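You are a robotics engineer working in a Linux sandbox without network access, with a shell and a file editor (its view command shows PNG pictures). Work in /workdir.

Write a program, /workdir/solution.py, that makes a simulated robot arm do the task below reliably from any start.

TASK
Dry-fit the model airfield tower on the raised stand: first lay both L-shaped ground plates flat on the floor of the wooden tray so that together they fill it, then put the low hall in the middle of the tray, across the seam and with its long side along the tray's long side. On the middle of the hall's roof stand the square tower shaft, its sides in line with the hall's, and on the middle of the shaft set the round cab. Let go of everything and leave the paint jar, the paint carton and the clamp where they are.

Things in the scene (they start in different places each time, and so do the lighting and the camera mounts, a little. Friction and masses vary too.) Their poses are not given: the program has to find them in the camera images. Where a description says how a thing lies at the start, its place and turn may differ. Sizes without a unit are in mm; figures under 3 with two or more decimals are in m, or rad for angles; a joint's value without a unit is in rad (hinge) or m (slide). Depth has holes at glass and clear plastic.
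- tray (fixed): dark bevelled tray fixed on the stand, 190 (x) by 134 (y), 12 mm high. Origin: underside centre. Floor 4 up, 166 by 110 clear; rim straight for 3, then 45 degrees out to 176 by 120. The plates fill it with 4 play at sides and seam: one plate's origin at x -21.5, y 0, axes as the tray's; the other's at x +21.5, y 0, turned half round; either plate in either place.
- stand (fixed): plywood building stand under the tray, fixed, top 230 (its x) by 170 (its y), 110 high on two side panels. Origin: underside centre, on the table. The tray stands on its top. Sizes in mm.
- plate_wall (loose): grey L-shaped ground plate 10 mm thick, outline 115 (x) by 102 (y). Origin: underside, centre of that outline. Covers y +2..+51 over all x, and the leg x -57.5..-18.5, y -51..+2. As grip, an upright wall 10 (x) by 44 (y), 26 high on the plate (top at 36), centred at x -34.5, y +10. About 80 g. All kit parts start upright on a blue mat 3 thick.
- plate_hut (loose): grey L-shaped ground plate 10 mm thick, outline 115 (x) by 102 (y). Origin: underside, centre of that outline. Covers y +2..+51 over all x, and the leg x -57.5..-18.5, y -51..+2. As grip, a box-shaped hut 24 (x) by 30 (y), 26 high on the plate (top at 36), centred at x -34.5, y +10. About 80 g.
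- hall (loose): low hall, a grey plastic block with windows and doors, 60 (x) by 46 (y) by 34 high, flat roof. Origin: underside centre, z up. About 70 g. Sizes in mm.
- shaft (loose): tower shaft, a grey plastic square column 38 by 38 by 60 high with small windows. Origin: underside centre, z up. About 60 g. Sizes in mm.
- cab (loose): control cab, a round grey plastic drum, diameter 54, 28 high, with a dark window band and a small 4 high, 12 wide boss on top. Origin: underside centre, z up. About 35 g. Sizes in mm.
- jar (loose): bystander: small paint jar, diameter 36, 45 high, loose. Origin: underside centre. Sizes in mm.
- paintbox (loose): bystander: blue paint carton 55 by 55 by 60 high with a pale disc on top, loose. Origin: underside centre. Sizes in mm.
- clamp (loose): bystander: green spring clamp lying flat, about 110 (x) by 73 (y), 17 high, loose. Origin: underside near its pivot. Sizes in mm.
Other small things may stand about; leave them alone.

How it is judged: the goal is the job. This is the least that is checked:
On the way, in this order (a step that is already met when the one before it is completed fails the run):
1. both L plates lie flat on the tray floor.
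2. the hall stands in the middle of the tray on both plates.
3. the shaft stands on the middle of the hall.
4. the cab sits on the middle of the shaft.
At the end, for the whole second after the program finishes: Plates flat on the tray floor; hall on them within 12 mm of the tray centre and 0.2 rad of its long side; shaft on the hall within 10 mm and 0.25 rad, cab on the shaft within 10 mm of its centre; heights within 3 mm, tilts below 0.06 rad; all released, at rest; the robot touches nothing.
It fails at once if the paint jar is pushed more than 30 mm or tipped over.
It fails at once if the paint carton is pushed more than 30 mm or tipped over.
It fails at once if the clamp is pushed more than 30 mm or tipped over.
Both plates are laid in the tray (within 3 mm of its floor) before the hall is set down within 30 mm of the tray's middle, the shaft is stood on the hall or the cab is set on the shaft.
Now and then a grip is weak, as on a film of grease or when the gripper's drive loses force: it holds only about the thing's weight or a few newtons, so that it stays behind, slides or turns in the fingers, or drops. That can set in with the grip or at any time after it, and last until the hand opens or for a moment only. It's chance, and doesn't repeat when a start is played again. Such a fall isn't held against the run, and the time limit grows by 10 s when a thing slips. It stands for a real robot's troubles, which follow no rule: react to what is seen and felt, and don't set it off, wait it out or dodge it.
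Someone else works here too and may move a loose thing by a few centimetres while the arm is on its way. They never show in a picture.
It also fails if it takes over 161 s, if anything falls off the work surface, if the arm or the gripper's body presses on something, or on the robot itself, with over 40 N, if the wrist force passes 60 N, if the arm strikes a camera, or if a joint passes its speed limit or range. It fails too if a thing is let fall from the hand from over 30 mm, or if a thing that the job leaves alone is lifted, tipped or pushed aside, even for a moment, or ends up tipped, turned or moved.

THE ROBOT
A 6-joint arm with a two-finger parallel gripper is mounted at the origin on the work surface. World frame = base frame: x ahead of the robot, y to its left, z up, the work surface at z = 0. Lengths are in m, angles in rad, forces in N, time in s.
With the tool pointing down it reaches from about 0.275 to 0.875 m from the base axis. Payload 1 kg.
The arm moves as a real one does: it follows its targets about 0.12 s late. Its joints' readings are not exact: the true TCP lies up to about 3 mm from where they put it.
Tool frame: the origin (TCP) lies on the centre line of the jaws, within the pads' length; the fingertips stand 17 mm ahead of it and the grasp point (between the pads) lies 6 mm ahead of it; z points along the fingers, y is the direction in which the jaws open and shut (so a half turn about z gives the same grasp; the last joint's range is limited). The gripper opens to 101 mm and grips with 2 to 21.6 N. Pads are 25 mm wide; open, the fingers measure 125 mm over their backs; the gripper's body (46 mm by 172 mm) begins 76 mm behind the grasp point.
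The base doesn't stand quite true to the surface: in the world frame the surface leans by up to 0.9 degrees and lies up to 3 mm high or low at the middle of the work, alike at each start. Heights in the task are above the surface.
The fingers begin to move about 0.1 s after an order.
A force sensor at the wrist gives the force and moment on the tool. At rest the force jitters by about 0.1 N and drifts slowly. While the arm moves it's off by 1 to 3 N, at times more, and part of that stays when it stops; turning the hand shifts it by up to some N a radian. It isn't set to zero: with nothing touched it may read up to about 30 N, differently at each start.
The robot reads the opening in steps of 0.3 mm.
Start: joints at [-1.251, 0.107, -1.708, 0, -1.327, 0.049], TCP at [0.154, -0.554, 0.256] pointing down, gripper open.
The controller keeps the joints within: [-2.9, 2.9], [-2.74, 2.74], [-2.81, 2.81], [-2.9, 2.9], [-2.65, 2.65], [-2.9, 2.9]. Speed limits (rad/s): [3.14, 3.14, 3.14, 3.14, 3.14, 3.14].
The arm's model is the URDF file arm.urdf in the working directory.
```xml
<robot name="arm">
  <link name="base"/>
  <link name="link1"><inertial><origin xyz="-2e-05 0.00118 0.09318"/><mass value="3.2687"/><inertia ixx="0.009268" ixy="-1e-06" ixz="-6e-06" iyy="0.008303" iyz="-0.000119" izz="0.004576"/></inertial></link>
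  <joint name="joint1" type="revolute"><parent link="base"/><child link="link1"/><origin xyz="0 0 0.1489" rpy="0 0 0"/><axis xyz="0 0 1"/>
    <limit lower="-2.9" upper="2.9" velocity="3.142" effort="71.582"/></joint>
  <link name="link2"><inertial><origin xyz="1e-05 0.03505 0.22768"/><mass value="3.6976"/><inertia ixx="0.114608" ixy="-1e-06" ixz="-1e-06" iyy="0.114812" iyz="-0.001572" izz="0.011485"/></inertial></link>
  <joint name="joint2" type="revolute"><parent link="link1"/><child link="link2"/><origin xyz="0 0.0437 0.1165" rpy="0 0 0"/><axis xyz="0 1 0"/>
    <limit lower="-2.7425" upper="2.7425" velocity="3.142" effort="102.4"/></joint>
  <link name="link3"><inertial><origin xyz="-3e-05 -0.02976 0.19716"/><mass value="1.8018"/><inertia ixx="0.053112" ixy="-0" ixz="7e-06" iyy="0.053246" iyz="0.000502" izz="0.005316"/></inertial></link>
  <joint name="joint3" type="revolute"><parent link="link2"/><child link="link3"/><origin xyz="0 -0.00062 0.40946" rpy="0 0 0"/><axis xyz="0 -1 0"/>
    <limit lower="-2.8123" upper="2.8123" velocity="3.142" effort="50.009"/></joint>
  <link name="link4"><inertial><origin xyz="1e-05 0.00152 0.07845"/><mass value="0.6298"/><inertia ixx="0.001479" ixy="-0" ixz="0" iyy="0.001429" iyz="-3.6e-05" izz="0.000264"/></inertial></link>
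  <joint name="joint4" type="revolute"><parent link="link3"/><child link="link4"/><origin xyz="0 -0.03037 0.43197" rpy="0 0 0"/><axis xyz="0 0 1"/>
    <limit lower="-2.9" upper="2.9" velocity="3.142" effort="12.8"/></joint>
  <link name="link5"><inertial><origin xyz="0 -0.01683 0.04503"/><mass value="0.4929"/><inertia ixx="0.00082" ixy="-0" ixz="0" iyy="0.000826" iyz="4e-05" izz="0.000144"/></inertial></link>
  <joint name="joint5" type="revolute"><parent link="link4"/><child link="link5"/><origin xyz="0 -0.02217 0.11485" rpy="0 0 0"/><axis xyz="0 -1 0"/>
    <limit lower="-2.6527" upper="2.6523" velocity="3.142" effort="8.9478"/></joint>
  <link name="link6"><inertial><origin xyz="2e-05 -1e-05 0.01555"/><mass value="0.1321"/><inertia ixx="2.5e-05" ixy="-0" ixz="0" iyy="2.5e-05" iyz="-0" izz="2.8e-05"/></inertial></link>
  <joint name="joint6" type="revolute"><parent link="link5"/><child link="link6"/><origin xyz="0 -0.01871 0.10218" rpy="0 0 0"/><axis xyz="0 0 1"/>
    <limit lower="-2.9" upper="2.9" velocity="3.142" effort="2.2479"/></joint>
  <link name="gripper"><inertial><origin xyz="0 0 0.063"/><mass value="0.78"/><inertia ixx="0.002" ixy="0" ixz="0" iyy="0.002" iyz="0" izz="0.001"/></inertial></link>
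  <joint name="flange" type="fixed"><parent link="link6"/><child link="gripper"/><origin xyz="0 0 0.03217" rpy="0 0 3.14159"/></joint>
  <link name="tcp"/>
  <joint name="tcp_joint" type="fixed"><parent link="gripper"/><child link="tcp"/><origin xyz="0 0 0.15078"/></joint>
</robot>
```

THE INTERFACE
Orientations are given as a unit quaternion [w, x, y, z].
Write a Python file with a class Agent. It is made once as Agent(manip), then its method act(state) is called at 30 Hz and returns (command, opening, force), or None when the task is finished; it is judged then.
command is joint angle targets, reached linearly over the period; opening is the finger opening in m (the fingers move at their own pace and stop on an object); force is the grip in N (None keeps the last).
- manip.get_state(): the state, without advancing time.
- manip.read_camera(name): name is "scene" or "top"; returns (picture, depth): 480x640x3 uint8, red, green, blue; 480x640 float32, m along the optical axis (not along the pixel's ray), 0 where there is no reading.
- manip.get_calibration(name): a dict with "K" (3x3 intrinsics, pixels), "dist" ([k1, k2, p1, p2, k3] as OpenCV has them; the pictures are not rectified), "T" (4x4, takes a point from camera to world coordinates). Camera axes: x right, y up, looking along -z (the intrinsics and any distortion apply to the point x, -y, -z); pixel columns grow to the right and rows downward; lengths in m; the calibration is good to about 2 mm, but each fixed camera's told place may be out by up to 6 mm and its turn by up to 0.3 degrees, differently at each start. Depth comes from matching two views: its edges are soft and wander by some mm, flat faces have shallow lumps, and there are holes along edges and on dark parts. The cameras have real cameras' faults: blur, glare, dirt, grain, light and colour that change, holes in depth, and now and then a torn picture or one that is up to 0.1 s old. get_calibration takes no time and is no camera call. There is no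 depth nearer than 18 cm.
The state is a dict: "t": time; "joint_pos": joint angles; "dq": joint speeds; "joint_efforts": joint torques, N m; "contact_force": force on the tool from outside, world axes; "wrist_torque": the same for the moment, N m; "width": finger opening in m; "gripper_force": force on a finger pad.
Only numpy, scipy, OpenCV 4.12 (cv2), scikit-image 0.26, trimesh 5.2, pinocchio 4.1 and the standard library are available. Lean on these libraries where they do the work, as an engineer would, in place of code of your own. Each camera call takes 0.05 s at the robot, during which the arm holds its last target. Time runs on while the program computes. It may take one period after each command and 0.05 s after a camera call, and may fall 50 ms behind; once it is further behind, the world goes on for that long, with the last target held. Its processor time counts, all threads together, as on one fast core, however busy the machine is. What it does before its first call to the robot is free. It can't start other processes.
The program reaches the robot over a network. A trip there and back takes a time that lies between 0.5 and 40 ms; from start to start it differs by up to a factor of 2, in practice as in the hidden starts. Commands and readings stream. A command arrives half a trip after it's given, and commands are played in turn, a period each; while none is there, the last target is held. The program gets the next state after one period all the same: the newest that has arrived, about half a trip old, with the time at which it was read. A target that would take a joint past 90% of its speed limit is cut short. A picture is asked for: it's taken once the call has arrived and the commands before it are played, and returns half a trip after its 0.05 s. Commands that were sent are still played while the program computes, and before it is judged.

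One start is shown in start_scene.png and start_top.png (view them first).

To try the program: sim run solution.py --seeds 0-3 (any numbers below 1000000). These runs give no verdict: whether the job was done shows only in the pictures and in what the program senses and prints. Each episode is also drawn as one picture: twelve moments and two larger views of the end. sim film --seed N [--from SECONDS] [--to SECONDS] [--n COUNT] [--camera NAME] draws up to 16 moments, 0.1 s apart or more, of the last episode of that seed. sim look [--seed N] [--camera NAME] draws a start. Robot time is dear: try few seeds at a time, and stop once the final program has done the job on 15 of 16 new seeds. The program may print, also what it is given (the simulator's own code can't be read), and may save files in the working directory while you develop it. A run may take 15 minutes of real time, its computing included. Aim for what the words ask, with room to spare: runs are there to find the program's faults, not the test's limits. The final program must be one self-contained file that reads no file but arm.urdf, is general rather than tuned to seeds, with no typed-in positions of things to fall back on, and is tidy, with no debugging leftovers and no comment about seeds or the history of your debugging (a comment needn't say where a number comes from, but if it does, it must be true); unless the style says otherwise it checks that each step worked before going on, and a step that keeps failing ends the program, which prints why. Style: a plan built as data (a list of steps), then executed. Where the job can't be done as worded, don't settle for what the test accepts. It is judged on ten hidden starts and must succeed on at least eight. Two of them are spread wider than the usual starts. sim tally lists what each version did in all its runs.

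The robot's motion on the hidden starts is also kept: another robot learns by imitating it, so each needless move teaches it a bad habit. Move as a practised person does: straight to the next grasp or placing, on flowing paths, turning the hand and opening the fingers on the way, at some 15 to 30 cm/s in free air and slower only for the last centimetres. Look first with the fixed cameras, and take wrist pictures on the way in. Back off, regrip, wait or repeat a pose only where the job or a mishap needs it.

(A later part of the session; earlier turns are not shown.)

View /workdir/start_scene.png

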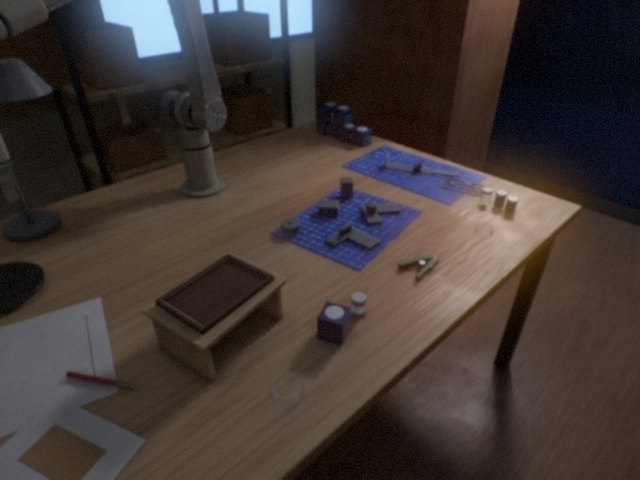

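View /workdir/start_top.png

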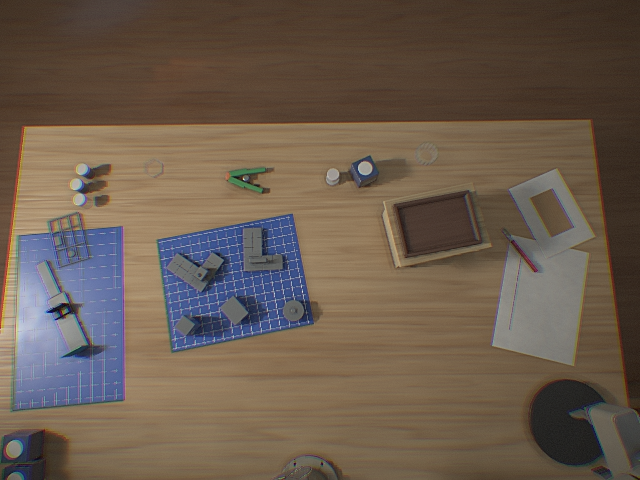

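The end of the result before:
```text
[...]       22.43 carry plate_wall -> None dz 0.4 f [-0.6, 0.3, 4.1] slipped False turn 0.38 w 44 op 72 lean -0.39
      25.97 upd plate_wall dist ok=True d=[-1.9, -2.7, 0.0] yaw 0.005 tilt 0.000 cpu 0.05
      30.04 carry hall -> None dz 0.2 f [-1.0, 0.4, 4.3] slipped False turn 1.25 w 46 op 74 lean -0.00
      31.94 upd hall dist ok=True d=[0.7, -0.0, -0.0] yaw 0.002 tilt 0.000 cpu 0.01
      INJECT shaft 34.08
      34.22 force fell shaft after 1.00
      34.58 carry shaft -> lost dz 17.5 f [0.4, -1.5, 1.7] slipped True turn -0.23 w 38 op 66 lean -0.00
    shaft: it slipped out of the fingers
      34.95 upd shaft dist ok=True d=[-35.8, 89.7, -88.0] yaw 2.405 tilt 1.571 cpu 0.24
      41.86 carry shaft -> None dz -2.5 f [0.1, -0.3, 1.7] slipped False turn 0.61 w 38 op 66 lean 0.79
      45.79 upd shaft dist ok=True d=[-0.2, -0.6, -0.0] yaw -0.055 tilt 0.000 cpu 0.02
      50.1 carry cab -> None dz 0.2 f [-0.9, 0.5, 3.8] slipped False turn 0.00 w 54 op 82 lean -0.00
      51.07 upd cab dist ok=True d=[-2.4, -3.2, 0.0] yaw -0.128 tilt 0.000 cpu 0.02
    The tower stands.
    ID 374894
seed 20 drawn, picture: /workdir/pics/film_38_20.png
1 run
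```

```bash
cd /workdir; sed -n '110,185p;440,640p' solution.py
```

```bash
cd /workdir; sed -n '640,1300p' solution.py | head -c 29500; awk 'length>120{print FILENAME": "FNR}' solution.py; wc -l solution.py
```

```text


# ---------------------------------------------------------------- the things

@dataclass(frozen=True)
class Grip:
    hand: np.ndarray        # the hand's pose on the part
    width: float
    penalty: float          # in radians of wrist turn that it is worth to avoid it


@dataclass(frozen=True)
class Thing:
    solids: list
    outline: Prism
    period: float           # the turn about z after which it looks the same
    grips: tuple = ()
    tumbles: tuple = ()     # turns that lay it on a side


def grips_on(body, height, penalties):
    """The grips across opposite sides of a solid; `penalties` says which widths (mm) may be used.

    The usual one is from above. A shallow or a slanting one reaches a part that lies close to
    the stand, and the most slanting one also stands up a part that has tipped.
    """
    centre = body.outline.mean(0)
    middle = max((body.bottom + body.top) / 2, min(height * MM, body.bottom + 16 * MM))
    grips = []
    for normal, offset in zip(body.normals[:-2], body.offsets):
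        width, yaw = 2 * (offset - normal[:2] @ centre), np.arctan2(-normal[0], normal[1])
        penalty = penalties.get(round(width / MM))
        if penalty is not None:
            grips.append(Grip(pose(*centre, height * MM, yaw), width, penalty))
            grips += [Grip(pose(*centre, middle, yaw, lean) @ pose(z=8 * MM), width, penalty + 20)
                      for lean in np.array([-2, -1, 1, 2]) * np.pi / 8]
            grips += [Grip(pose(*centre, body.top + 4 * MM, yaw) @ pose(x=x * MM), width, penalty + 25 + abs(x))
                      for x in (0, -8, 8)]
    return tuple(grips)


def plate(handle, penalties):
    solids = [box(-57.5, 57.5, 2, 51, 0, 10), box(-57.5, -18.5, -51, 2, 0, 10), handle]
    outline = Prism([(-57.5, -51), (-18.5, -51), (-18.5, 2), (57.5, 2), (57.5, 51), (-57.5, 51)], 0, 10)
    return Thing(solids, outline, 2 * np.pi, grips_on(handle, 25.5, penalties))


def block(solids, period, height, penalties, tumbles):
    return Thing(solids, solids[0], period, grips_on(solids[0], height, penalties), tumbles)


ON_END, ON_SIDE = pose(pitch=np.pi / 2), pose(roll=np.pi / 2)
PARTS = {
    "plate_wall": plate(box(-39.5, -29.5, -12, 32, 10, 36), {10: 0, 44: 15}),
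    "plate_hut": plate(box(-46.5, -22.5, -5, 25, 10, 36), {24: 0, 30: 8}),
    "hall": block([box(-30, 30, -23, 23, 0, 34)], np.pi, 19, {46: 0, 60: 6}, (ON_SIDE, ON_END)),
    "shaft": block([box(-19, 19, -19, 19, 0, 60)], np.pi / 2, 35, {38: 0}, (ON_SIDE,)),
    "cab": block([drum(54.6, 0, 28), box(-5, 5, -5, 5, 28, 32)], np.pi / 8, 17, {54: 0},
                 (ON_SIDE @ pose(yaw=np.pi / 16),)),
}
PLATES = ("plate_wall", "plate_hut")
THINGS = PARTS | {
    "stand": Thing([box(-115, 115, -85, 85, 100, 110), box(-105, -95, -75, 75, 0, 100), box(95, 105, -75, 75, 0, 100)],
                   box(-115, 115, -85, 85, 100, 110), np.pi),
    "tray": Thing([box(-95, 95, -67, 67, 0, 4), box(-95, -85, -67, 67, 0, 12), box(85, 95, -67, 67, 0, 12),
                   box(-95, 95, -67, -57, 0, 12), box(-95, 95, 57, 67, 0, 12)],
                  box(-95, 95, -67, 67, 0, 12), np.pi),
}
MAT, STAND_TOP, TRAY_FLOOR = 3 * MM, 110 * MM, 4 * MM

# The hand's frame: origin at the grasp point, z from the fingertips to the wrist, jaws along y.
HAND_TO_TCP = pose(z=6 * MM, roll=np.pi)
TIP = 11 * MM


def fingers(opening):
    return np.concatenate(stretches), np.array(normals), np.array(weights)


def fit_edges(view, name, T, shift, turn, scenery=(), dark=False):
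    """Shifts and turns a pose, within limits, until its outline lies on the picture's edges.

    `dark` marks a thing that is darker than its ground. Returns the pose and the information
    matrix of its (x, y), counted in supporting stretches of outline.
    """
    camera = view.camera
    stretches, normals, weights = outline_stretches(THINGS[name].outline, T, camera.eye)
    probes = (stretches[:, [0, 4], None] + np.array([[-2], [2]]) * MM * normals[:, None, None]).reshape(-1, 3)
    u, v = np.clip(camera.project(probes).round().astype(int), 0, (639, 479)).T
    covered = view.hidden[v, u] | (cast(scenery, camera.eye, np.float32(probes - camera.eye).T) < 0.998)
    free = ~covered.reshape(-1, 4).any(1)
    if free.sum() < 3:
        return T, np.zeros((2, 2))
    stretches, normals, weights = stretches[free], normals[free], weights[free]

    pivot = T[:3, 3]
    lever = np.linalg.norm(THINGS[name].outline.outline, axis=1).max()
    J = np.c_[normals[:, :2], np.cross(stretches.mean(1) - pivot, normals)[:, 2] / lever]
    span, step = np.array([shift, shift, turn * lever]), 0.25 * MM
    half = int((1.5 * shift + span[2]) / step) + 20
    start = camera.project(stretches.reshape(-1, 3))
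    outward = camera.project((stretches + step * normals[:, None]).reshape(-1, 3)) - start
    spots = start[:, None] + np.arange(-half, half + 1)[:, None] * outward[:, None]
    profile = cv2.remap(view.colour, spots.astype(np.float32), None, cv2.INTER_CUBIC)
    profile = np.sqrt(np.clip(profile.reshape(len(J), 5, -1, 3).mean(1), 1, None))
    slope = gaussian_filter1d(profile, 1.2 * MM / step, axis=1, order=1) * MM / step
    strength = np.maximum(slope[..., 1], 0) if dark else np.sqrt(slope ** 2 @ [0.25, 0.5, 0.25])
    strength /= strength.max(1, keepdims=True) + 0.2

    def support(moves):
        return strength[np.arange(len(J)), np.clip(np.round(moves @ J.T / step).astype(int) + half, 0, 2 * half)]

    best, pitch = np.zeros(3), max(1.0 * MM, shift / 12)
    for _ in range(3):
        axes = [np.arange(-round(s / pitch), round(s / pitch) + 1) * pitch for s in span]
        moves = best + np.stack(np.meshgrid(*axes), -1).reshape(-1, 3)
        best = moves[(support(moves) @ weights - 0.3 * ((moves / shift) ** 2).sum(1)).argmax()]
        span, pitch = np.minimum(span, 1.5 * pitch), pitch / 2.5
    backing = weights * np.clip(2 * support(best), 0, 1)
    return nudged(T, [best[0], best[1], 0, 0, 0, best[2] / lever], pivot), (J[:, :2].T * backing) @ J[:, :2]


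class World:
    """Where the things are, in the top camera's frame, and the looks that keep this up to date."""

    def __init__(self):
        self.templates = {name: [Template(part.solids, part.period)]
                          + [Template(part.solids, np.pi, rest) for rest in part.tumbles]
                          for name, part in PARTS.items()}
        self.poses = {}
        self.surveyed = set()       # parts that still lie where the first, unhindered look saw them

    def bodies(self, *without):
        return [(THINGS[name].solids, T) for name, T in self.poses.items() if name not in without]

    def terrain(self, *without):
        return np.maximum(self.clutter, model_heights(self.bodies(*without)))

    def survey(self, manip, robot):
        """Finds everything. Returns the likely offset of the top camera's frame from the robot's."""
        self.manip = manip
        self.cameras = {name: Camera(manip.get_calibration(name)) for name in ("top", "scene")}
        for _ in range(3):
            top, scene = self.look(robot, shots=(3, 1))
            for view in (top, scene):
                view.camera.level(view.depth)
            heights = seen_heights([top])
            self.poses = {}
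            self.find_tray(top, heights)
            self.find_kit(top, heights)
            missing = THINGS.keys() - self.poses.keys()
            if not missing:
                break
        else:
            raise Failure(f"can't find: {', '.join(sorted(missing))}")
        self.surveyed = set(PARTS)
        known = cv2.dilate(model_heights(self.bodies()), disc(4)) > 0
        known |= (cv2.dilate(model_heights(robot), disc(15)) > 0) & (heights > 0.08)
        self.clutter = cv2.medianBlur(np.where(known, 0, np.nan_to_num(heights)), 3)
        # The two cameras err independently, so the truth lies between them.
        return 0.4 * self.register(scene)

    def look(self, robot, shots=(1, 1)):
        frames = {name: [self.manip.read_camera(name) for _ in range(count)]
                  for name, count in zip(self.cameras, shots)}
        return [View(camera, frames[name], robot) for name, camera in self.cameras.items()]

    def find_tray(self, top, heights):
        raised = cv2.morphologyEx((heights > 0.09).astype(np.uint8), cv2.MORPH_CLOSE, disc(2))
        raised = cv2.morphologyEx(raised, cv2.MORPH_OPEN, disc(2))
        for contour in cv2.findContours(raised, cv2.RETR_EXTERNAL, cv2.CHAIN_APPROX_SIMPLE)[0]:
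            (j, i), (a, b), angle = cv2.minAreaRect(contour)
            if abs(max(a, b) * CELL - 0.230) + abs(min(a, b) * CELL - 0.170) > 0.05:
                continue
            stand = pose(*centres_of((i, j)), 0, (np.pi / 2 if a > b else 0) - np.radians(angle))
            tray = fit_edges(top, "tray", stand @ pose(z=STAND_TOP), 26 * MM, 0.16, dark=True)[0]
            stand = fit_depth([top], "stand", stand, [(THINGS["tray"].solids, tray)], rounds=3).pose
            # Shadows beside the rim can pass for its edge, so depth decides which edges are meant.
            tray = fit_depth([top], "tray", tray, [(THINGS["stand"].solids, stand)], rounds=8).pose
            sharp = fit_edges(top, "tray", tray, 2.5 * MM, 0.025, dark=True)[0]
            sharp[:2, 3] = 0.6 * sharp[:2, 3] + 0.4 * tray[:2, 3]
            self.poses.update(stand=stand, tray=sharp)

    def find_kit(self, top, heights):
        def candidates(name):
            found = self.templates[name][0].search(heights, -9 * MM, 10 * MM, 3)
            return [(score, pose(*T[:2, 3], MAT, yaw_of(T))) for score, T in found if score > found[0][0] - 0.2]

        def fit(name, T):
            return fit_depth([top], name, T, self.bodies())

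        for name in ("hall", "shaft", "cab"):
            fits = [(score, fit(name, T)) for score, T in candidates(name)]
            _, best = max(fits, key=lambda pair: pair[0] + pair[1].score, default=(0, None))
            if best and best.score > FAIR_SCORE:
                self.poses[name] = best.pose
        fits = [[fit(name, T) for name in PLATES] for _, T in candidates("plate_hut")]
        pairs = [(a[0], b[1]) for a, b in permutations(fits, 2) if min(a[0].score, b[1].score) > FAIR_SCORE]
        if pairs:
            self.poses.update(zip(PLATES, (f.pose for f in min(pairs, key=lambda p: p[0].cost + p[1].cost))))
        for name in PARTS.keys() & self.poses.keys():
            self.poses[name] = self.sharpen(top, name, self.poses[name])

    def sharpen(self, top, name, T):
        lever = np.linalg.norm(THINGS[name].outline.outline, axis=1).max()
        sharp, information = fit_edges(top, name, T, 3.5 * MM, 4.5 * MM / lever, self.bodies(name))
        return sharp if np.linalg.eigvalsh(information)[0] > 2.5 else T

    def register(self, scene):
        """Shifts and turns the scene camera until it sees the things where the top camera does."""
        total = np.zeros(2)
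        for weights in ({name: 1 for name in PLATES}, {name: 1 for name in PARTS} | {"tray": 4}):
            fits = {name: fit_depth([scene], name, self.poses[name], self.bodies(name)) for name in weights}
            names = [name for name, fit in fits.items() if fit.visible and fit.score > FAIR_SCORE]
            if not names:
                continue
            seen = np.array([fits[name].pose[:2, 3] for name in names])
            error = np.array([self.poses[name][:2, 3] for name in names]) - seen
            weight = np.array([weights[name] for name in names])
            middle, shift = np.average(seen, 0, weight), np.average(error, 0, weight)
            sideways = (seen - middle) @ [[0, 1], [-1, 0]]
            turn = weight @ (sideways * (error - shift)).sum(1) / (weight @ (sideways ** 2).sum(1) + 0.1)
            scene.camera.mount(nudged(scene.camera.T, [*shift, 0, 0, 0, turn], np.r_[middle, 0]))
            total += shift
        return total

    def update(self, views, name, disturbed):
        """Follows a part from its last pose, or searches for it. Returns whether its pose is known."""
        last, scenery = self.poses[name], self.bodies(name)
        if not disturbed:
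            fit = fit_depth(views, name, last, scenery)
            centre = corners_of(PARTS[name].solids).mean(0)
            shift = np.linalg.norm(apply(fit.pose, centre) - apply(last, centre))
            turn = np.linalg.norm(pin.log3(fit.pose[:3, :3] @ last[:3, :3].T))
            if not fit.visible or (fit.score > FAIR_SCORE and shift < 11 * MM and turn < 0.25):
                return True
        self.surveyed.discard(name)
        fits = []
        for T in chain([last], self.search(views, name)):
            fit = self.fit_resting(views, name, T)
            if fit.good and self.is_supported(name, fit.pose):
                fits.append(fit)
                if fit.score > SURE_SCORE:
                    break
        if not fits:
            return False
        T = max(fits, key=lambda fit: fit.score - 0.05 * tilt_of(fit.pose)).pose
        if tilt_of(T) < 0.01:
            T = self.sharpen(views[0], name, T)
        elif tilt_of(T) > 1.1 and name not in PLATES:
            T = self.head_first(name, T, last)
        self.poses[name] = T
        return True

    def search(self, views, name):
        """Likely poses of a part, upright ones first, among all that the other things don't explain."""
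        terrain = self.terrain(name)
        heights = seen_heights(views)
        heights[heights < cv2.dilate(terrain, disc(1)) + 6 * MM] = 0
        for template in self.templates[name]:
            found = template.search(heights, np.maximum(terrain - 25 * MM, -12 * MM), terrain + 30 * MM, 3)
            yield from (T for score, T in found if score > found[0][0] - 0.1)

    def fit_resting(self, views, name, T):
        """Fits a part as lying flat on what is under it, unless a free pose fits clearly better."""
        scenery, corners = self.bodies(name), corners_of(PARTS[name].solids)
        up = T[:3, abs(T[2, :3]).argmax()]
        level = nudged(T, np.r_[0, 0, 0, np.cross(up * np.sign(up[2]), (0, 0, 1))], apply(T, corners.mean(0)))
        ground = max(np.percentile(self.ground_under(name, level), 65), MAT)
        level[2, 3] += ground - apply(level, corners)[:, 2].min()
        flat = fit_depth(views, name, level, scenery, SHIFT, 10)
        if flat.score > SURE_SCORE and name not in PLATES:
            return flat
        free = fit_depth(views, name, flat.pose if flat.good else T, scenery, FREE, 10)
        apart = abs(apply(free.pose, corners) - apply(flat.pose, corners))[:, 2].max()
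        return free if apart > 4 * MM and free.cost < 0.85 * flat.cost else flat
```

```text

    def ground_under(self, name, T):
        footprint = model_heights([(PARTS[name].solids, T)]) > 0
        return self.terrain(name)[footprint] if footprint.any() else np.zeros(1)

    def is_supported(self, name, T):
        """Whether a part at a pose neither floats above the terrain nor is sunk into it."""
        ground = self.ground_under(name, T)
        lowest = apply(T, corners_of(PARTS[name].solids))[:, 2].min()
        return ground.min() - 7 * MM < lowest < ground.max() + 10 * MM

    @staticmethod
    def head_first(name, T, last):
        """A tipped block's two ends look alike; its top is taken to point away from where it fell."""
        middle = pose(z=PARTS[name].outline.top / 2)
        if T[:2, 2] @ ((T @ middle)[:2, 3] - last[:2, 3]) > 0:
            return T
        vertical_axis = T[:3, abs(T[2, :2]).argmax()]
        return nudged(T, np.r_[0, 0, 0, np.pi * vertical_axis], (T @ middle)[:3, 3])


# ---------------------------------------------------------------- moving

# A hand place is the vector (x, y, z, yaw, pitch, roll) of the hand's frame.
TRAVEL_SPEED, RISE_SPEED, NEAR_SPEED, TOUCH_SPEED = 0.26, 0.18, 0.08, 0.016
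TURN_RADIUS = 0.185         # a turn of the hand takes as long as a move along an arc of this radius
GRIP_FORCE = 21.0
JOINT_MARGIN = 0.05
TOUCH_FORCE, FIRM_FORCE, BUMP_FORCE = 3.5, 7.0, 15.0


class Stroke:
    """A displacement with smooth speed ramps. Strokes that overlap in time add up to a flowing path."""

    def __init__(self, delta, speed, ramp=0.35):
        self.delta, self.start = np.array(delta, float), 0.0
        span = max(np.linalg.norm(self.delta[:3]), TURN_RADIUS * abs(self.delta[3:]).max()) / speed
        self.ramp = max(min(ramp, np.sqrt(span * ramp)), DT)
        self.span = max(span, self.ramp)

    @property
    def end(self):
        return self.start + self.span + self.ramp

    def following(self, other):
        """Makes this stroke speed up while the other one slows down."""
        self.start = max(other.end - (self.ramp + other.ramp) / 2, other.start)
        return self

    def at(self, t):
        def run_up(t):
            u = np.clip(t / self.ramp, 0, 1)
            return self.ramp * (u - np.sin(np.pi * u) / np.pi) / 2 + np.maximum(t - self.ramp, 0)

        t = np.asarray(t) - self.start
        return np.multiply.outer((run_up(t) - run_up(t - self.span)) / self.span, self.delta)


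Arch = namedtuple("Arch", "lift rise across down")


def place_for(T):
    """The place for a hand pose, with the yaw that keeps the last joint within half a turn."""
    roll, pitch, yaw = pin.rpy.matrixToRpy(T[:3, :3])
    bearing = np.arctan2(T[1, 3], T[0, 3])
    return np.r_[T[:3, 3], bearing + wrap(yaw - bearing), pitch, roll]


def upward(dz):
    return np.array([0, 0, dz, 0, 0, 0])


def vertical(dz, speed, ramp=0.35):
    return Stroke(upward(dz), speed, ramp)


def arch(start, goal, terrain, solids_at, margin):
    """The strokes of a path that keeps the moved solids `margin` above the terrain.

    `solids_at` is a list of (solids, pose in the hand's frame). The strokes overlap as far as
    the terrain lets them, and the path stays low until it has to rise.
    """
    pooled = cv2.dilate(terrain, np.ones((3, 3)))[::3, ::3]
    cells = np.argwhere(pooled > 8 * MM)
    spots, tops = centres_of(3 * cells), pooled[tuple(cells.T)]
    leaning = abs(np.r_[start[4:], goal[4:]]).max() > 0.3
    across = Stroke((goal - start) * [1, 1, 0, 1, 1, 1], TRAVEL_SPEED * (0.6 if leaning else 1), 0.5)
    t = np.arange(0, across.end + DT, DT)
    moved = across.at(t)
    distance = cdist(start[:2] + moved[:, :2], spots)
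    needed = np.full(len(t), -np.inf)
    for solids, T in solids_at:
        corners = np.vstack([apply(pose(0, 0, 0, *end[3:]) @ T, corners_of(solids)) for end in (start, goal)])
        radius = np.linalg.norm(corners[:, :2], axis=1).max() + 12 * MM
        ground = np.where(distance < radius, tops, MAT).max(1, initial=MAT)
        needed = np.maximum(needed, ground + margin - corners[:, 2].min())
    gone, to_go = (np.linalg.norm(d * [1, 1, 0, 0.07, 0.07, 0.07], axis=1) for d in (moved, across.delta - moved))
    needed[np.minimum(gone, to_go) < 2 * MM] = -np.inf

    top = max(start[2], goal[2], needed.max() + 10 * MM)
    low = np.clip(needed[gone < 0.08].max() + 10 * MM, start[2], top)
    low = low if top - low > 0.04 else top
    lift, down = vertical(low - start[2], RISE_SPEED), vertical(goal[2] - top, RISE_SPEED)
    rise = vertical(top - low, RISE_SPEED).following(lift)

    def grazes(*strokes):
        return (start[2] + sum(s.at(t + across.start)[:, 2] for s in strokes) < needed).any()

    while across.start < rise.end and grazes(lift, rise):
        across.start += DT
    while top > low and rise.end < across.end:
        rise.start += DT
        if grazes(lift, rise):
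            rise.start -= DT
            break
    down.start = max(across.end - down.end, down.following(rise).start)
    while down.start < across.end and grazes(lift, rise, down):
        down.start += DT
    return Arch(lift, rise, across, down)


class HandEye:
    """A Kalman filter on how far the top camera's frame is offset from the robot's.

    The state is the offset (x, y) at large, and what is added to it around the tray.
    """

    def __init__(self, offset=(0, 0), tray=(0, 0)):
        self.mean, self.tray = np.r_[offset, 0.0, 0.0], np.array(tray)
        self.covariance = np.diag(np.array([3.4, 3.4, 1.6, 1.6]) * MM) ** 2

    def at(self, xy):
        nearness = np.exp(-(np.linalg.norm(xy - self.tray) / 0.25) ** 4)
        return np.c_[np.eye(2), nearness * np.eye(2)]

    def offset(self, xy):
        return self.at(xy) @ self.mean

    def effect(self, pick, put):
        """How the state's error displaces a part that is carried between two hand places.

        The pads centre the part between them, so of the error at the pick only the share along
        the pads is carried over.
        """
        return self.at(put[:2]) - np.outer(pose(*put)[:2, 0], pose(*pick)[:2, 0]) @ self.at(pick[:2])

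    def spread(self, pick, put):
        H = self.effect(pick, put)
        return H @ self.covariance @ H.T + (0.9 * MM) ** 2 * np.eye(2)

    def learn(self, pick, put, displacement):
        H = self.effect(pick, put)
        gain = self.covariance @ H.T @ np.linalg.inv(self.spread(pick, put))
        self.mean = self.mean + gain @ displacement
        self.covariance = (np.eye(4) - gain @ H) @ self.covariance


class Arm:
    """Streams hand places as joint targets. Its moves are generators that yield a command a period."""

    def __init__(self):
        self.model = pin.buildModelFromUrdf("arm.urdf")
        self.data = self.model.createData()
        self.tcp = self.model.getFrameId("tcp")
        self.forces = deque(maxlen=18)
        self.hand_eye = HandEye()

    def sense(self, state):
        self.state = state
        self.forces.append(state["contact_force"])

    def start(self):
        self.q, self.opening = np.array(self.state["joint_pos"]), self.state["width"]
        self.reframe()

    def reframe(self):
        """Reads the hand place off the joint targets, as is needed when the hand-eye offset has changed."""
        self.place = place_for(self.hand_pose(self.q))

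    def hand_pose(self, q):
        pin.framesForwardKinematics(self.model, self.data, np.array(q))
        T = SURFACE_FROM_BASE @ self.data.oMf[self.tcp].homogeneous @ np.linalg.inv(HAND_TO_TCP)
        return pose(*self.hand_eye.offset(T[:2, 3])) @ T

    def measured(self):
        return self.hand_pose(self.state["joint_pos"])

    def bodies(self):
        return [(fingers(self.state["width"]) + HAND_BODY, self.measured())]

    def resting_force(self):
        """The force sensor's reading of a moment ago, against which a new contact shows."""
        return np.median(list(self.forces)[:12], axis=0)

    def solve(self, place, q):
        """Joint angles near q for a hand place, and whether the arm can take them."""
        goal = pin.SE3(BASE_FROM_SURFACE @ pose(*-self.hand_eye.offset(place[:2])) @ pose(*place) @ HAND_TO_TCP)
        for _ in range(30):
            pin.framesForwardKinematics(self.model, self.data, q)
            error = pin.log6(self.data.oMf[self.tcp].actInv(goal)).vector
            if np.linalg.norm(error) < 1e-5:
                return q, (abs(q) < self.model.upperPositionLimit - JOINT_MARGIN).all()
            J = pin.computeFrameJacobian(self.model, self.data, q, self.tcp)
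            step = J.T @ np.linalg.solve(J @ J.T + 1e-5 * np.eye(6), error)
            q = q + step / max(1, abs(step).max() / 0.4)
        return q, False

    def can_pass(self, places):
        """Whether the arm can go through the places in turn, its wrist kept bent."""
        q = self.q
        for a, b in zip([self.place, *places], places):
            for place in np.linspace(a, b, 5)[1:]:
                q, reached = self.solve(place, q)
                if not reached or abs(q[4]) < 0.35:
                    return False
        return True

    def command(self):
        limit = self.model.upperPositionLimit - JOINT_MARGIN / 2
        self.q = np.clip(self.solve(self.place, self.q)[0], -limit, limit)
        return self.q, self.opening, GRIP_FORCE

    def hold(self, seconds, until=lambda: False):
        for _ in range(round(seconds / DT)):
            yield self.command()
            if until():
                return

    def follow(self, strokes, watch=lambda t: None):
        """Plays the strokes. If `watch` names an event on the way, stops and returns it."""
        origin, end = self.place, max(s.end for s in strokes)
        t, rate, event = 0.0, 1.0, None
        while t < end and rate > 0:
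            t += rate * DT
            self.place = origin + sum(s.at(t) for s in strokes)
            yield self.command()
            bumped = np.linalg.norm(self.state["contact_force"] - self.resting_force()) > BUMP_FORCE
            event = event or watch(t) or ("bump" if bumped else None)
            if event:
                rate = rate - 0.2 if event == "lost" else 0
        return event

    def descend(self, strokes, fast, slow, watch=lambda t: None):
        """Like `follow`, but stops with "touch" on an upward force: a firm one from the start of
        the stroke `fast`, and a light one once the stroke `slow` has taken over."""
        rest = self.resting_force()[2]

        def guard(t):
            nonlocal rest
            if t < slow.start + 0.2:
                rest = self.resting_force()[2]
            limit = TOUCH_FORCE if t > slow.start + slow.ramp else FIRM_FORCE
            return "touch" if t > fast.start and self.state["contact_force"][2] - rest > limit else watch(t)

        return (yield from self.follow(strokes, guard))

    def ease_off(self):
        """Takes the target back to where the hand is, so that it stops pressing."""
        back = self.measured()[:3, 3] - self.place[:3]
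        yield from self.follow([Stroke([*back, 0, 0, 0], NEAR_SPEED, 0.1)])


# ---------------------------------------------------------------- the job

@dataclass(frozen=True)
class Step:
    """Set `part` on `base`, at `seat` in the base's frame, to within `near` (m) and `aligned` (rad)."""
    part: str
    base: str
    seat: np.ndarray
    near: float
    aligned: float


@dataclass(frozen=True)
class Grasp:
    grip: Grip
    opening: float
    pick: np.ndarray        # hand places
    put: np.ndarray
    cost: float


def build_plan(effort):
    """The steps of the job, with the plates in the order and places for which `effort` is least."""
    seats = [pose(-21.5 * MM, 0, TRAY_FLOOR), pose(21.5 * MM, 0, TRAY_FLOOR, np.pi)]
    layouts = [[Step(name, "tray", seat, 6 * MM, 0.08) for name, seat in zip(names, order)]
               for names in permutations(PLATES) for order in permutations(seats)]
    return min(layouts, key=effort) + [
        Step("hall", "tray", pose(z=TRAY_FLOOR + 10 * MM), 8 * MM, 0.14),
        Step("shaft", "hall", pose(z=34 * MM), 7 * MM, 0.2),
        Step("cab", "shaft", pose(z=60 * MM), 8 * MM, np.pi),
    ]


class Agent:
    TRIES = 6
    HOVER = 25 * MM         # above a part before picking it, and above its seat before setting it down
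    OVERRUN = 4.5 * MM      # how far below its seat a part is taken in search of contact

    def __init__(self, manip):
        self.manip, self.world, self.arm = manip, World(), Arm()
        self.set_down = None        # (part, grasp, pose by the arm's reckoning) until the next look
        self.slipped = False        # whether the grip has weakened during the present carry
        self.last_held = None       # the pose in which the part was last felt in the fingers
        self.disturbed = set()      # parts that may have moved since they were last seen
        self.fallen = set()
        self.setbacks = Counter()
        self.commands = self.run()

    def act(self, state):
        self.arm.sense(state)
        try:
            return next(self.commands, None)
        except Failure as failure:
            print(f"Stopped: {failure}.")
            return None

    def run(self):
        self.arm.start()
        offset = self.world.survey(self.manip, self.arm.bodies())
        self.arm.hand_eye = HandEye(offset, self.world.poses["tray"][:2, 3])
        self.arm.reframe()
        self.home = self.arm.place
        self.plan = build_plan(self.effort)
        yield from self.execute(self.plan)
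        print("The tower stands.")
        for name in sorted(self.fallen.difference(PLATES)):
            print(f"The {name} fell on the way, and the cameras can't tell whether it is now upside down.")

    def execute(self, plan):
        """Works through the steps, going back to one that the next look shows to have failed."""
        done, trouble = 0, None
        while True:
            # After a mishap the look is taken from where the hand is.
            if not trouble:
                yield from self.approach(plan[done]) if done < len(plan) else self.withdraw()
            yield from self.inspect(plan[max(done - 1, 0):done + 1], plan[done + 1:])
            self.learn_offset()
            trouble = None
            if done and not self.is_met(plan[done - 1]):
                done -= 1
                self.note(plan[done], "it does not sit where it should")
            elif done == len(plan):
                return
            elif self.is_met(plan[done]):
                done += 1
            elif np.linalg.norm(self.world.poses[plan[done].part][:2, 3] - self.arm.place[:2]) < 0.1:
                trouble = yield from self.transfer(plan[done])
                if trouble:
                    self.note(plan[done], trouble)
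                else:
                    done += 1

    def note(self, step, trouble):
        self.setbacks[step.part] += 1
        print(f"{step.part}: {trouble}")
        if self.setbacks[step.part] >= self.TRIES:
            raise Failure(f"{self.TRIES} tries with the {step.part} have failed, the last because {trouble}")

    # Goals and checks

    def effort(self, steps):
        """The turning and travel that it takes to lay the plates as the steps say."""
        poses = self.world.poses
        grasps = [self.best_grasp(step.part, poses[step.base] @ step.seat) for step in steps]
        if not all(grasps):
            return np.inf
        first, second = grasps
        way = [self.arm.place, first.pick, first.put, second.pick, second.put]
        moves = np.diff(way, axis=0)
        return (5 * np.linalg.norm(moves[:, :2], axis=1).sum() + abs(moves[:, 3]).sum()
                + first.grip.penalty + second.grip.penalty)

    def goal(self, step):
        poses = self.world.poses
        base = poses[step.base]
        if step.part not in PLATES:
            return pose(*base[:3, 3], yaw_of(base)) @ step.seat
        # The rim is bevelled and the seam is not, so the seam gets the larger share of the play.
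        outward = np.array([-1, 1])
        other = next(s for s in self.plan if s.part in PLATES and s is not step)
        taken = self.error(other)[:2, 3] * outward if self.is_met(other) else 0
        return base @ step.seat @ pose(*outward * np.clip((3 * MM - taken) / 2, 0, 3.5 * MM))

    def error(self, step):
        return np.linalg.inv(self.world.poses[step.base] @ step.seat) @ self.world.poses[step.part]

    def is_met(self, step):
        error = self.error(step)
        return (np.linalg.norm(error[:2, 3]) < step.near and abs(error[2, 3]) < 3 * MM and tilt_of(error) < 0.04
                and abs(wrap(yaw_of(error), PARTS[step.part].period)) < step.aligned)

    def inspect(self, needed, later):
        """Brings the steps' parts up to date, taking the arm out of view if a needed one can't be found."""
        names = sorted((step.part for step in needed + later), key=lambda name: name not in self.disturbed)
        for attempt in range(3):
            if attempt == 2:
                yield from self.travel(self.home, self.arm.opening)
            views = self.world.look(self.arm.bodies(), shots=(1 + attempt,) * 2)
            missing = {name for name in names if not self.world.update(views, name, name in self.disturbed)}
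            self.disturbed = self.disturbed.difference(names) | missing
            names = [step.part for step in needed if step.part in missing]
            if not names:
                return
        raise Failure(f"the {names[0]} can't be found in a pose in which it can be gripped")

    def learn_offset(self):
        """Compares where the last part is seen with where the arm reckons it has set it down."""
        if self.set_down:
            name, grasp, reckoned = self.set_down
            displacement = (self.world.poses[name] - reckoned)[:2, 3]
            if np.linalg.norm(displacement) < 10 * MM:
                self.arm.hand_eye.learn(grasp.pick, grasp.put, displacement)
                self.arm.reframe()
        self.set_down = None

    # Choosing a grasp

    def choose_grasp(self, step):
        grasp = self.best_grasp(step.part, self.goal(step))
        if not grasp:
            raise Failure(f"there is no way to grip the {step.part} where it lies")
        return grasp

    def best_grasp(self, name, goal):
        """The grasp that fits between the neighbours, here and at the goal, with the least turning."""
        part, here, terrain = PARTS[name], self.world.poses[name], self.world.terrain(name)
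        goals = [goal @ pose(yaw=yaw) for yaw in np.arange(0, 2 * np.pi - 0.01, part.period)]
        picks = [(grip, place_for(here @ grip.hand)) for grip in part.grips if tilt_of(here @ grip.hand) < 1.0]
        costs = [abs(pick[3] - self.arm.place[3]) + 2 * abs(pick[4]) + 20 * abs(pick[5]) + grip.penalty
                 for grip, pick in picks]
        best = None
        for i in np.argsort(costs):
            grip, pick = picks[i]
            if best and costs[i] >= best.cost:
                break
            room = next((r for r in (14, 9, 5) if self.fits(pick, grip.width + 2 * r * MM, terrain)), None)
            if room is None:
                continue
            for put in sorted((place_for(T @ grip.hand) for T in goals), key=lambda put: abs(put[3] - pick[3])):
                cost = costs[i] + 1.2 * abs(put[3] - pick[3]) + 0.5 * (14 - room)
                if best and cost >= best.cost:
                    break
                if self.fits(put, grip.width, terrain) and self.arm.can_pass([pick, put]):
                    best = Grasp(grip, grip.width + 2 * room * MM, pick, put, cost)
        return best

    @staticmethod
    def fits(place, opening, terrain):
        """Whether the fingers and the body of the hand at a place are clear of the terrain."""
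        x, y = np.mgrid[-1:1:7j, 0:1:4j].reshape(2, -1)
        points = [np.c_[14 * MM * x, side * (opening / 2 + 16 * MM * y), np.full(x.size, z)]
                  for side in (-1, 1) for z in (-TIP, 30 * MM)]
        x, y = np.mgrid[-1:1:5j, -1:1:15j].reshape(2, -1)
        points.append(np.c_[26 * MM * x, 90 * MM * y, np.full(x.size, 74 * MM)])
        points = apply(pose(*place), np.vstack(points))
        return (height_at(terrain, points[:, :2]) < points[:, 2] + 1 * MM).all()

    # Moves

    def path(self, goal, opening, carried=None, grip=None):
        moved = [(fingers(max(opening, self.arm.state["width"])), np.eye(4)), (HAND_BODY[:1], np.eye(4))]
        if carried:
            moved.append((PARTS[carried].solids, np.linalg.inv(grip.hand)))
        # The bystanders are not tracked, so they get a berth wide enough for having been moved.
        terrain = np.maximum(self.world.terrain(carried), cv2.dilate(self.world.clutter, np.ones((31, 31))))
        return arch(self.arm.place, goal, terrain, moved, (20 if carried else 12) * MM)

    def travel(self, goal, opening):
        """Moves the empty hand, setting the fingers once it is clear of what it has let go of."""
        arm = self.arm
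        for _ in range(2):
            path = self.path(goal, opening)

            def set_fingers(t):
                if t > path.across.start:
                    arm.opening = opening

            if not (yield from arm.follow(path, set_fingers)):
                return
            yield from arm.ease_off()
            yield from self.withdraw()
        raise Failure("something unseen is in the hand's way")

    def approach(self, step):
        grasp = self.choose_grasp(step)
        hover = grasp.pick.copy()
        hover[2] = height_at(cv2.dilate(self.world.terrain(), np.ones((31, 31))), hover[:2]) + self.HOVER + TIP
        yield from self.travel(hover, grasp.opening)

    def withdraw(self):
        yield from self.arm.follow([vertical(0.07, RISE_SPEED)])

    def transfer(self, step):
        """Picks a part and sets it on its seat. Returns what went wrong, if anything did."""
        arm, grasp = self.arm, self.choose_grasp(step)
        arm.opening = grasp.opening
        self.disturbed.add(step.part)
        path = self.path(grasp.pick + upward(10 * MM), grasp.opening)
        last = vertical(-10 * MM, NEAR_SPEED, 0.3).following(path.down)
        if (yield from arm.descend([*path, last], path.down, last)):
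            yield from self.back_off(grasp)
            return "the fingers met something on the way down"
        while True:
            if not (yield from self.close(grasp)):
                yield from self.back_off(grasp)
                return "the fingers did not close on it"
            event = yield from self.carry(step, grasp)
            if event == "bump":
                self.note(step, "it met something on the way")
                yield from arm.ease_off()
                yield from self.withdraw()
                event = yield from self.carry(step, grasp)
            if event == "weak":
                self.note(step, "the grip is weak")
                event = yield from self.put_back(grasp)
                if not event:
                    continue
            if event == "lost":
                yield from self.after_loss(step, grasp)
                return "it slipped out of the fingers"
            if event:
                raise Failure(f"something unseen is in the way of the {step.part}")
            if self.is_held_true(step):
                self.set_down = step.part, grasp, self.last_held
            yield from self.release(grasp)
            self.world.poses[step.part] = self.goal(step)
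            return None

    def close(self, grasp):
        """Closes the fingers; returns whether they stopped at the part's width."""
        arm, width = self.arm, grasp.grip.width
        arm.opening = 0.0
        yield from arm.hold(1.2, lambda: self.has_lost(grasp) or (
            arm.state["gripper_force"] > 2 and arm.state["width"] < width + 1.5 * MM))
        return abs(arm.state["width"] - width) < 3 * MM

    def has_lost(self, grasp):
        width = grasp.grip.width
        if self.arm.state["width"] > width - min(width / 2, 10 * MM):
            self.last_held = self.arm.measured() @ np.linalg.inv(grasp.grip.hand)
            return False
        return True

    def is_held_true(self, step):
        """Whether the part was gripped at a well-known pose and has not slid since."""
        return step.part in self.world.surveyed and not self.slipped

    def release(self, grasp):
        arm, width = self.arm, grasp.grip.width
        arm.opening = min(width + 16 * MM, grasp.opening)
        yield from arm.ease_off()
        yield from arm.hold(0.8, lambda: arm.state["width"] > width + 7 * MM)

    def carry(self, step, grasp):
        """Lifts the part, takes it over and lowers it until it touches. Returns an event that cut this short."""
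        arm = self.arm
        self.slipped = False

        def watch(t):
            if self.has_lost(grasp):
                return "lost"
            if arm.state["gripper_force"] < 0.75 * GRIP_FORCE and t > 0.1:
                self.slipped = True
                if np.linalg.norm(arm.place[:3] - grasp.pick[:3]) < 0.04:
                    return "weak"
            return None

        slide = self.way_out(step.part)
        if slide is not None and np.linalg.norm(arm.place - grasp.pick) < 5 * MM:
            event = yield from arm.follow([Stroke(slide, NEAR_SPEED)], watch)
            if event:
                return event
        seat = grasp.put
        path = self.path(seat + upward(self.HOVER), grasp.grip.width, step.part, grasp.grip)
        strokes, before = list(path), path.down
        if step.part in PLATES:
            event = yield from arm.follow(path, watch)
            if event:
                return event
            yield from arm.hold(0.17)
            if self.has_lost(grasp):
                return "lost"
            seat = self.aim_plate(step, grasp)
            before = Stroke((seat - arm.place) * [1, 1, 0, 0, 0, 0], NEAR_SPEED, 0.25)
            strokes = [before]
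        near = vertical(3 * MM - self.HOVER, NEAR_SPEED, 0.3).following(before)
        creep = vertical(-3 * MM - self.OVERRUN, TOUCH_SPEED, 0.2).following(near)
        event = yield from arm.descend([*strokes, near, creep], near, creep, watch)
        if event == "touch" and arm.measured()[2, 3] > seat[2] + 12 * MM:
            # Either the part has slid down in the fingers or the reading was false: feel again, slowly.
            yield from arm.ease_off()
            yield from arm.hold(0.4)
            creep = vertical(seat[2] - self.OVERRUN - arm.place[2], TOUCH_SPEED, 0.1)
            event = yield from arm.descend([creep], creep, creep, watch)
        return None if event == "touch" else event

    def way_out(self, name):
        """The move that frees a part lying under or right beside the edge of the stand's top, if it does."""
        stand, T = self.world.poses["stand"], self.world.poses[name]
        top = THINGS["stand"].outline
        corners = apply(np.linalg.inv(stand) @ T, corners_of(PARTS[name].solids))
        gaps = (corners @ top.normals[:4].T - top.offsets[:4]).min(0)
        if T[2, 3] > STAND_TOP / 2 or gaps.max() > 5 * MM:
            return None
        return np.r_[(10 * MM - gaps.max()) * stand[:2, :3] @ top.normals[gaps.argmax()], 5 * MM, 0, 0, 0]

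    def aim_plate(self, step, grasp):
        """Sees how the held plate lies over the tray; returns the hand place that seats it."""
        arm, world, name = self.arm, self.world, step.part
        hand = arm.measured()
        expected = hand @ np.linalg.inv(grasp.grip.hand)
        views, scenery = world.look(arm.bodies()), world.bodies(name)
        fit = fit_depth(views, name, expected, scenery, SHIFT_AND_HEIGHT, 10)
        if fit.score < 0.85:
            sagged = fit_depth(views, name, expected @ pose(z=-10 * MM), scenery, FREE, 10)
            fit = sagged if sagged.score > fit.score + 0.04 else fit
        if not fit.visible or fit.score < FAIR_SCORE:
            return grasp.put
        shift = fit.pose[:3, 3] - expected[:3, 3]
        slid = shift[2] < -2.5 * MM or tilt_of(fit.pose) > 0.05
        rough = fit.pose if slid else pose(*shift[:2]) @ expected
        sharp, information = fit_edges(views[0], name, rough, 4 * MM, 0, scenery)
        by_edges = information @ np.linalg.inv((1.6 * MM) ** 2 * np.eye(2) + (0.8 * MM) ** 2 * information)
        by_depth = np.eye(2) / (2 * MM) ** 2
        noise = np.linalg.inv(by_edges + by_depth)
        seen = noise @ (by_edges @ (sharp - expected)[:2, 3] + by_depth @ shift[:2])
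        spread = arm.hand_eye.spread(grasp.pick, grasp.put)
        if slid or not self.is_held_true(step):
            spread += (6 * MM) ** 2 * np.eye(2)
        plate_xy = expected[:2, 3] + spread @ np.linalg.solve(spread + noise, seen)
        return np.r_[hand[:2, 3] + self.goal(step)[:2, 3] - plate_xy, grasp.put[2:]]

    # Mishaps

    def put_back(self, grasp):
        """Lowers a weakly held part to where it was picked and lets go. Returns "lost" if it fell first."""
        arm = self.arm
        back = Stroke(grasp.pick - arm.place, NEAR_SPEED / 2, 0.3)
        if (yield from arm.descend([back], back, back, lambda t: "lost" if self.has_lost(grasp) else None)) == "lost":
            return "lost"
        yield from arm.hold(0.1)
        yield from self.release(grasp)
        yield from arm.follow([Stroke(grasp.pick - arm.place, NEAR_SPEED, 0.2)])
        return None

    def back_off(self, grasp):
        arm = self.arm
        arm.opening = max(grasp.opening, min(arm.state["width"] + 10 * MM, 0.1))
    1306 solution.py
```

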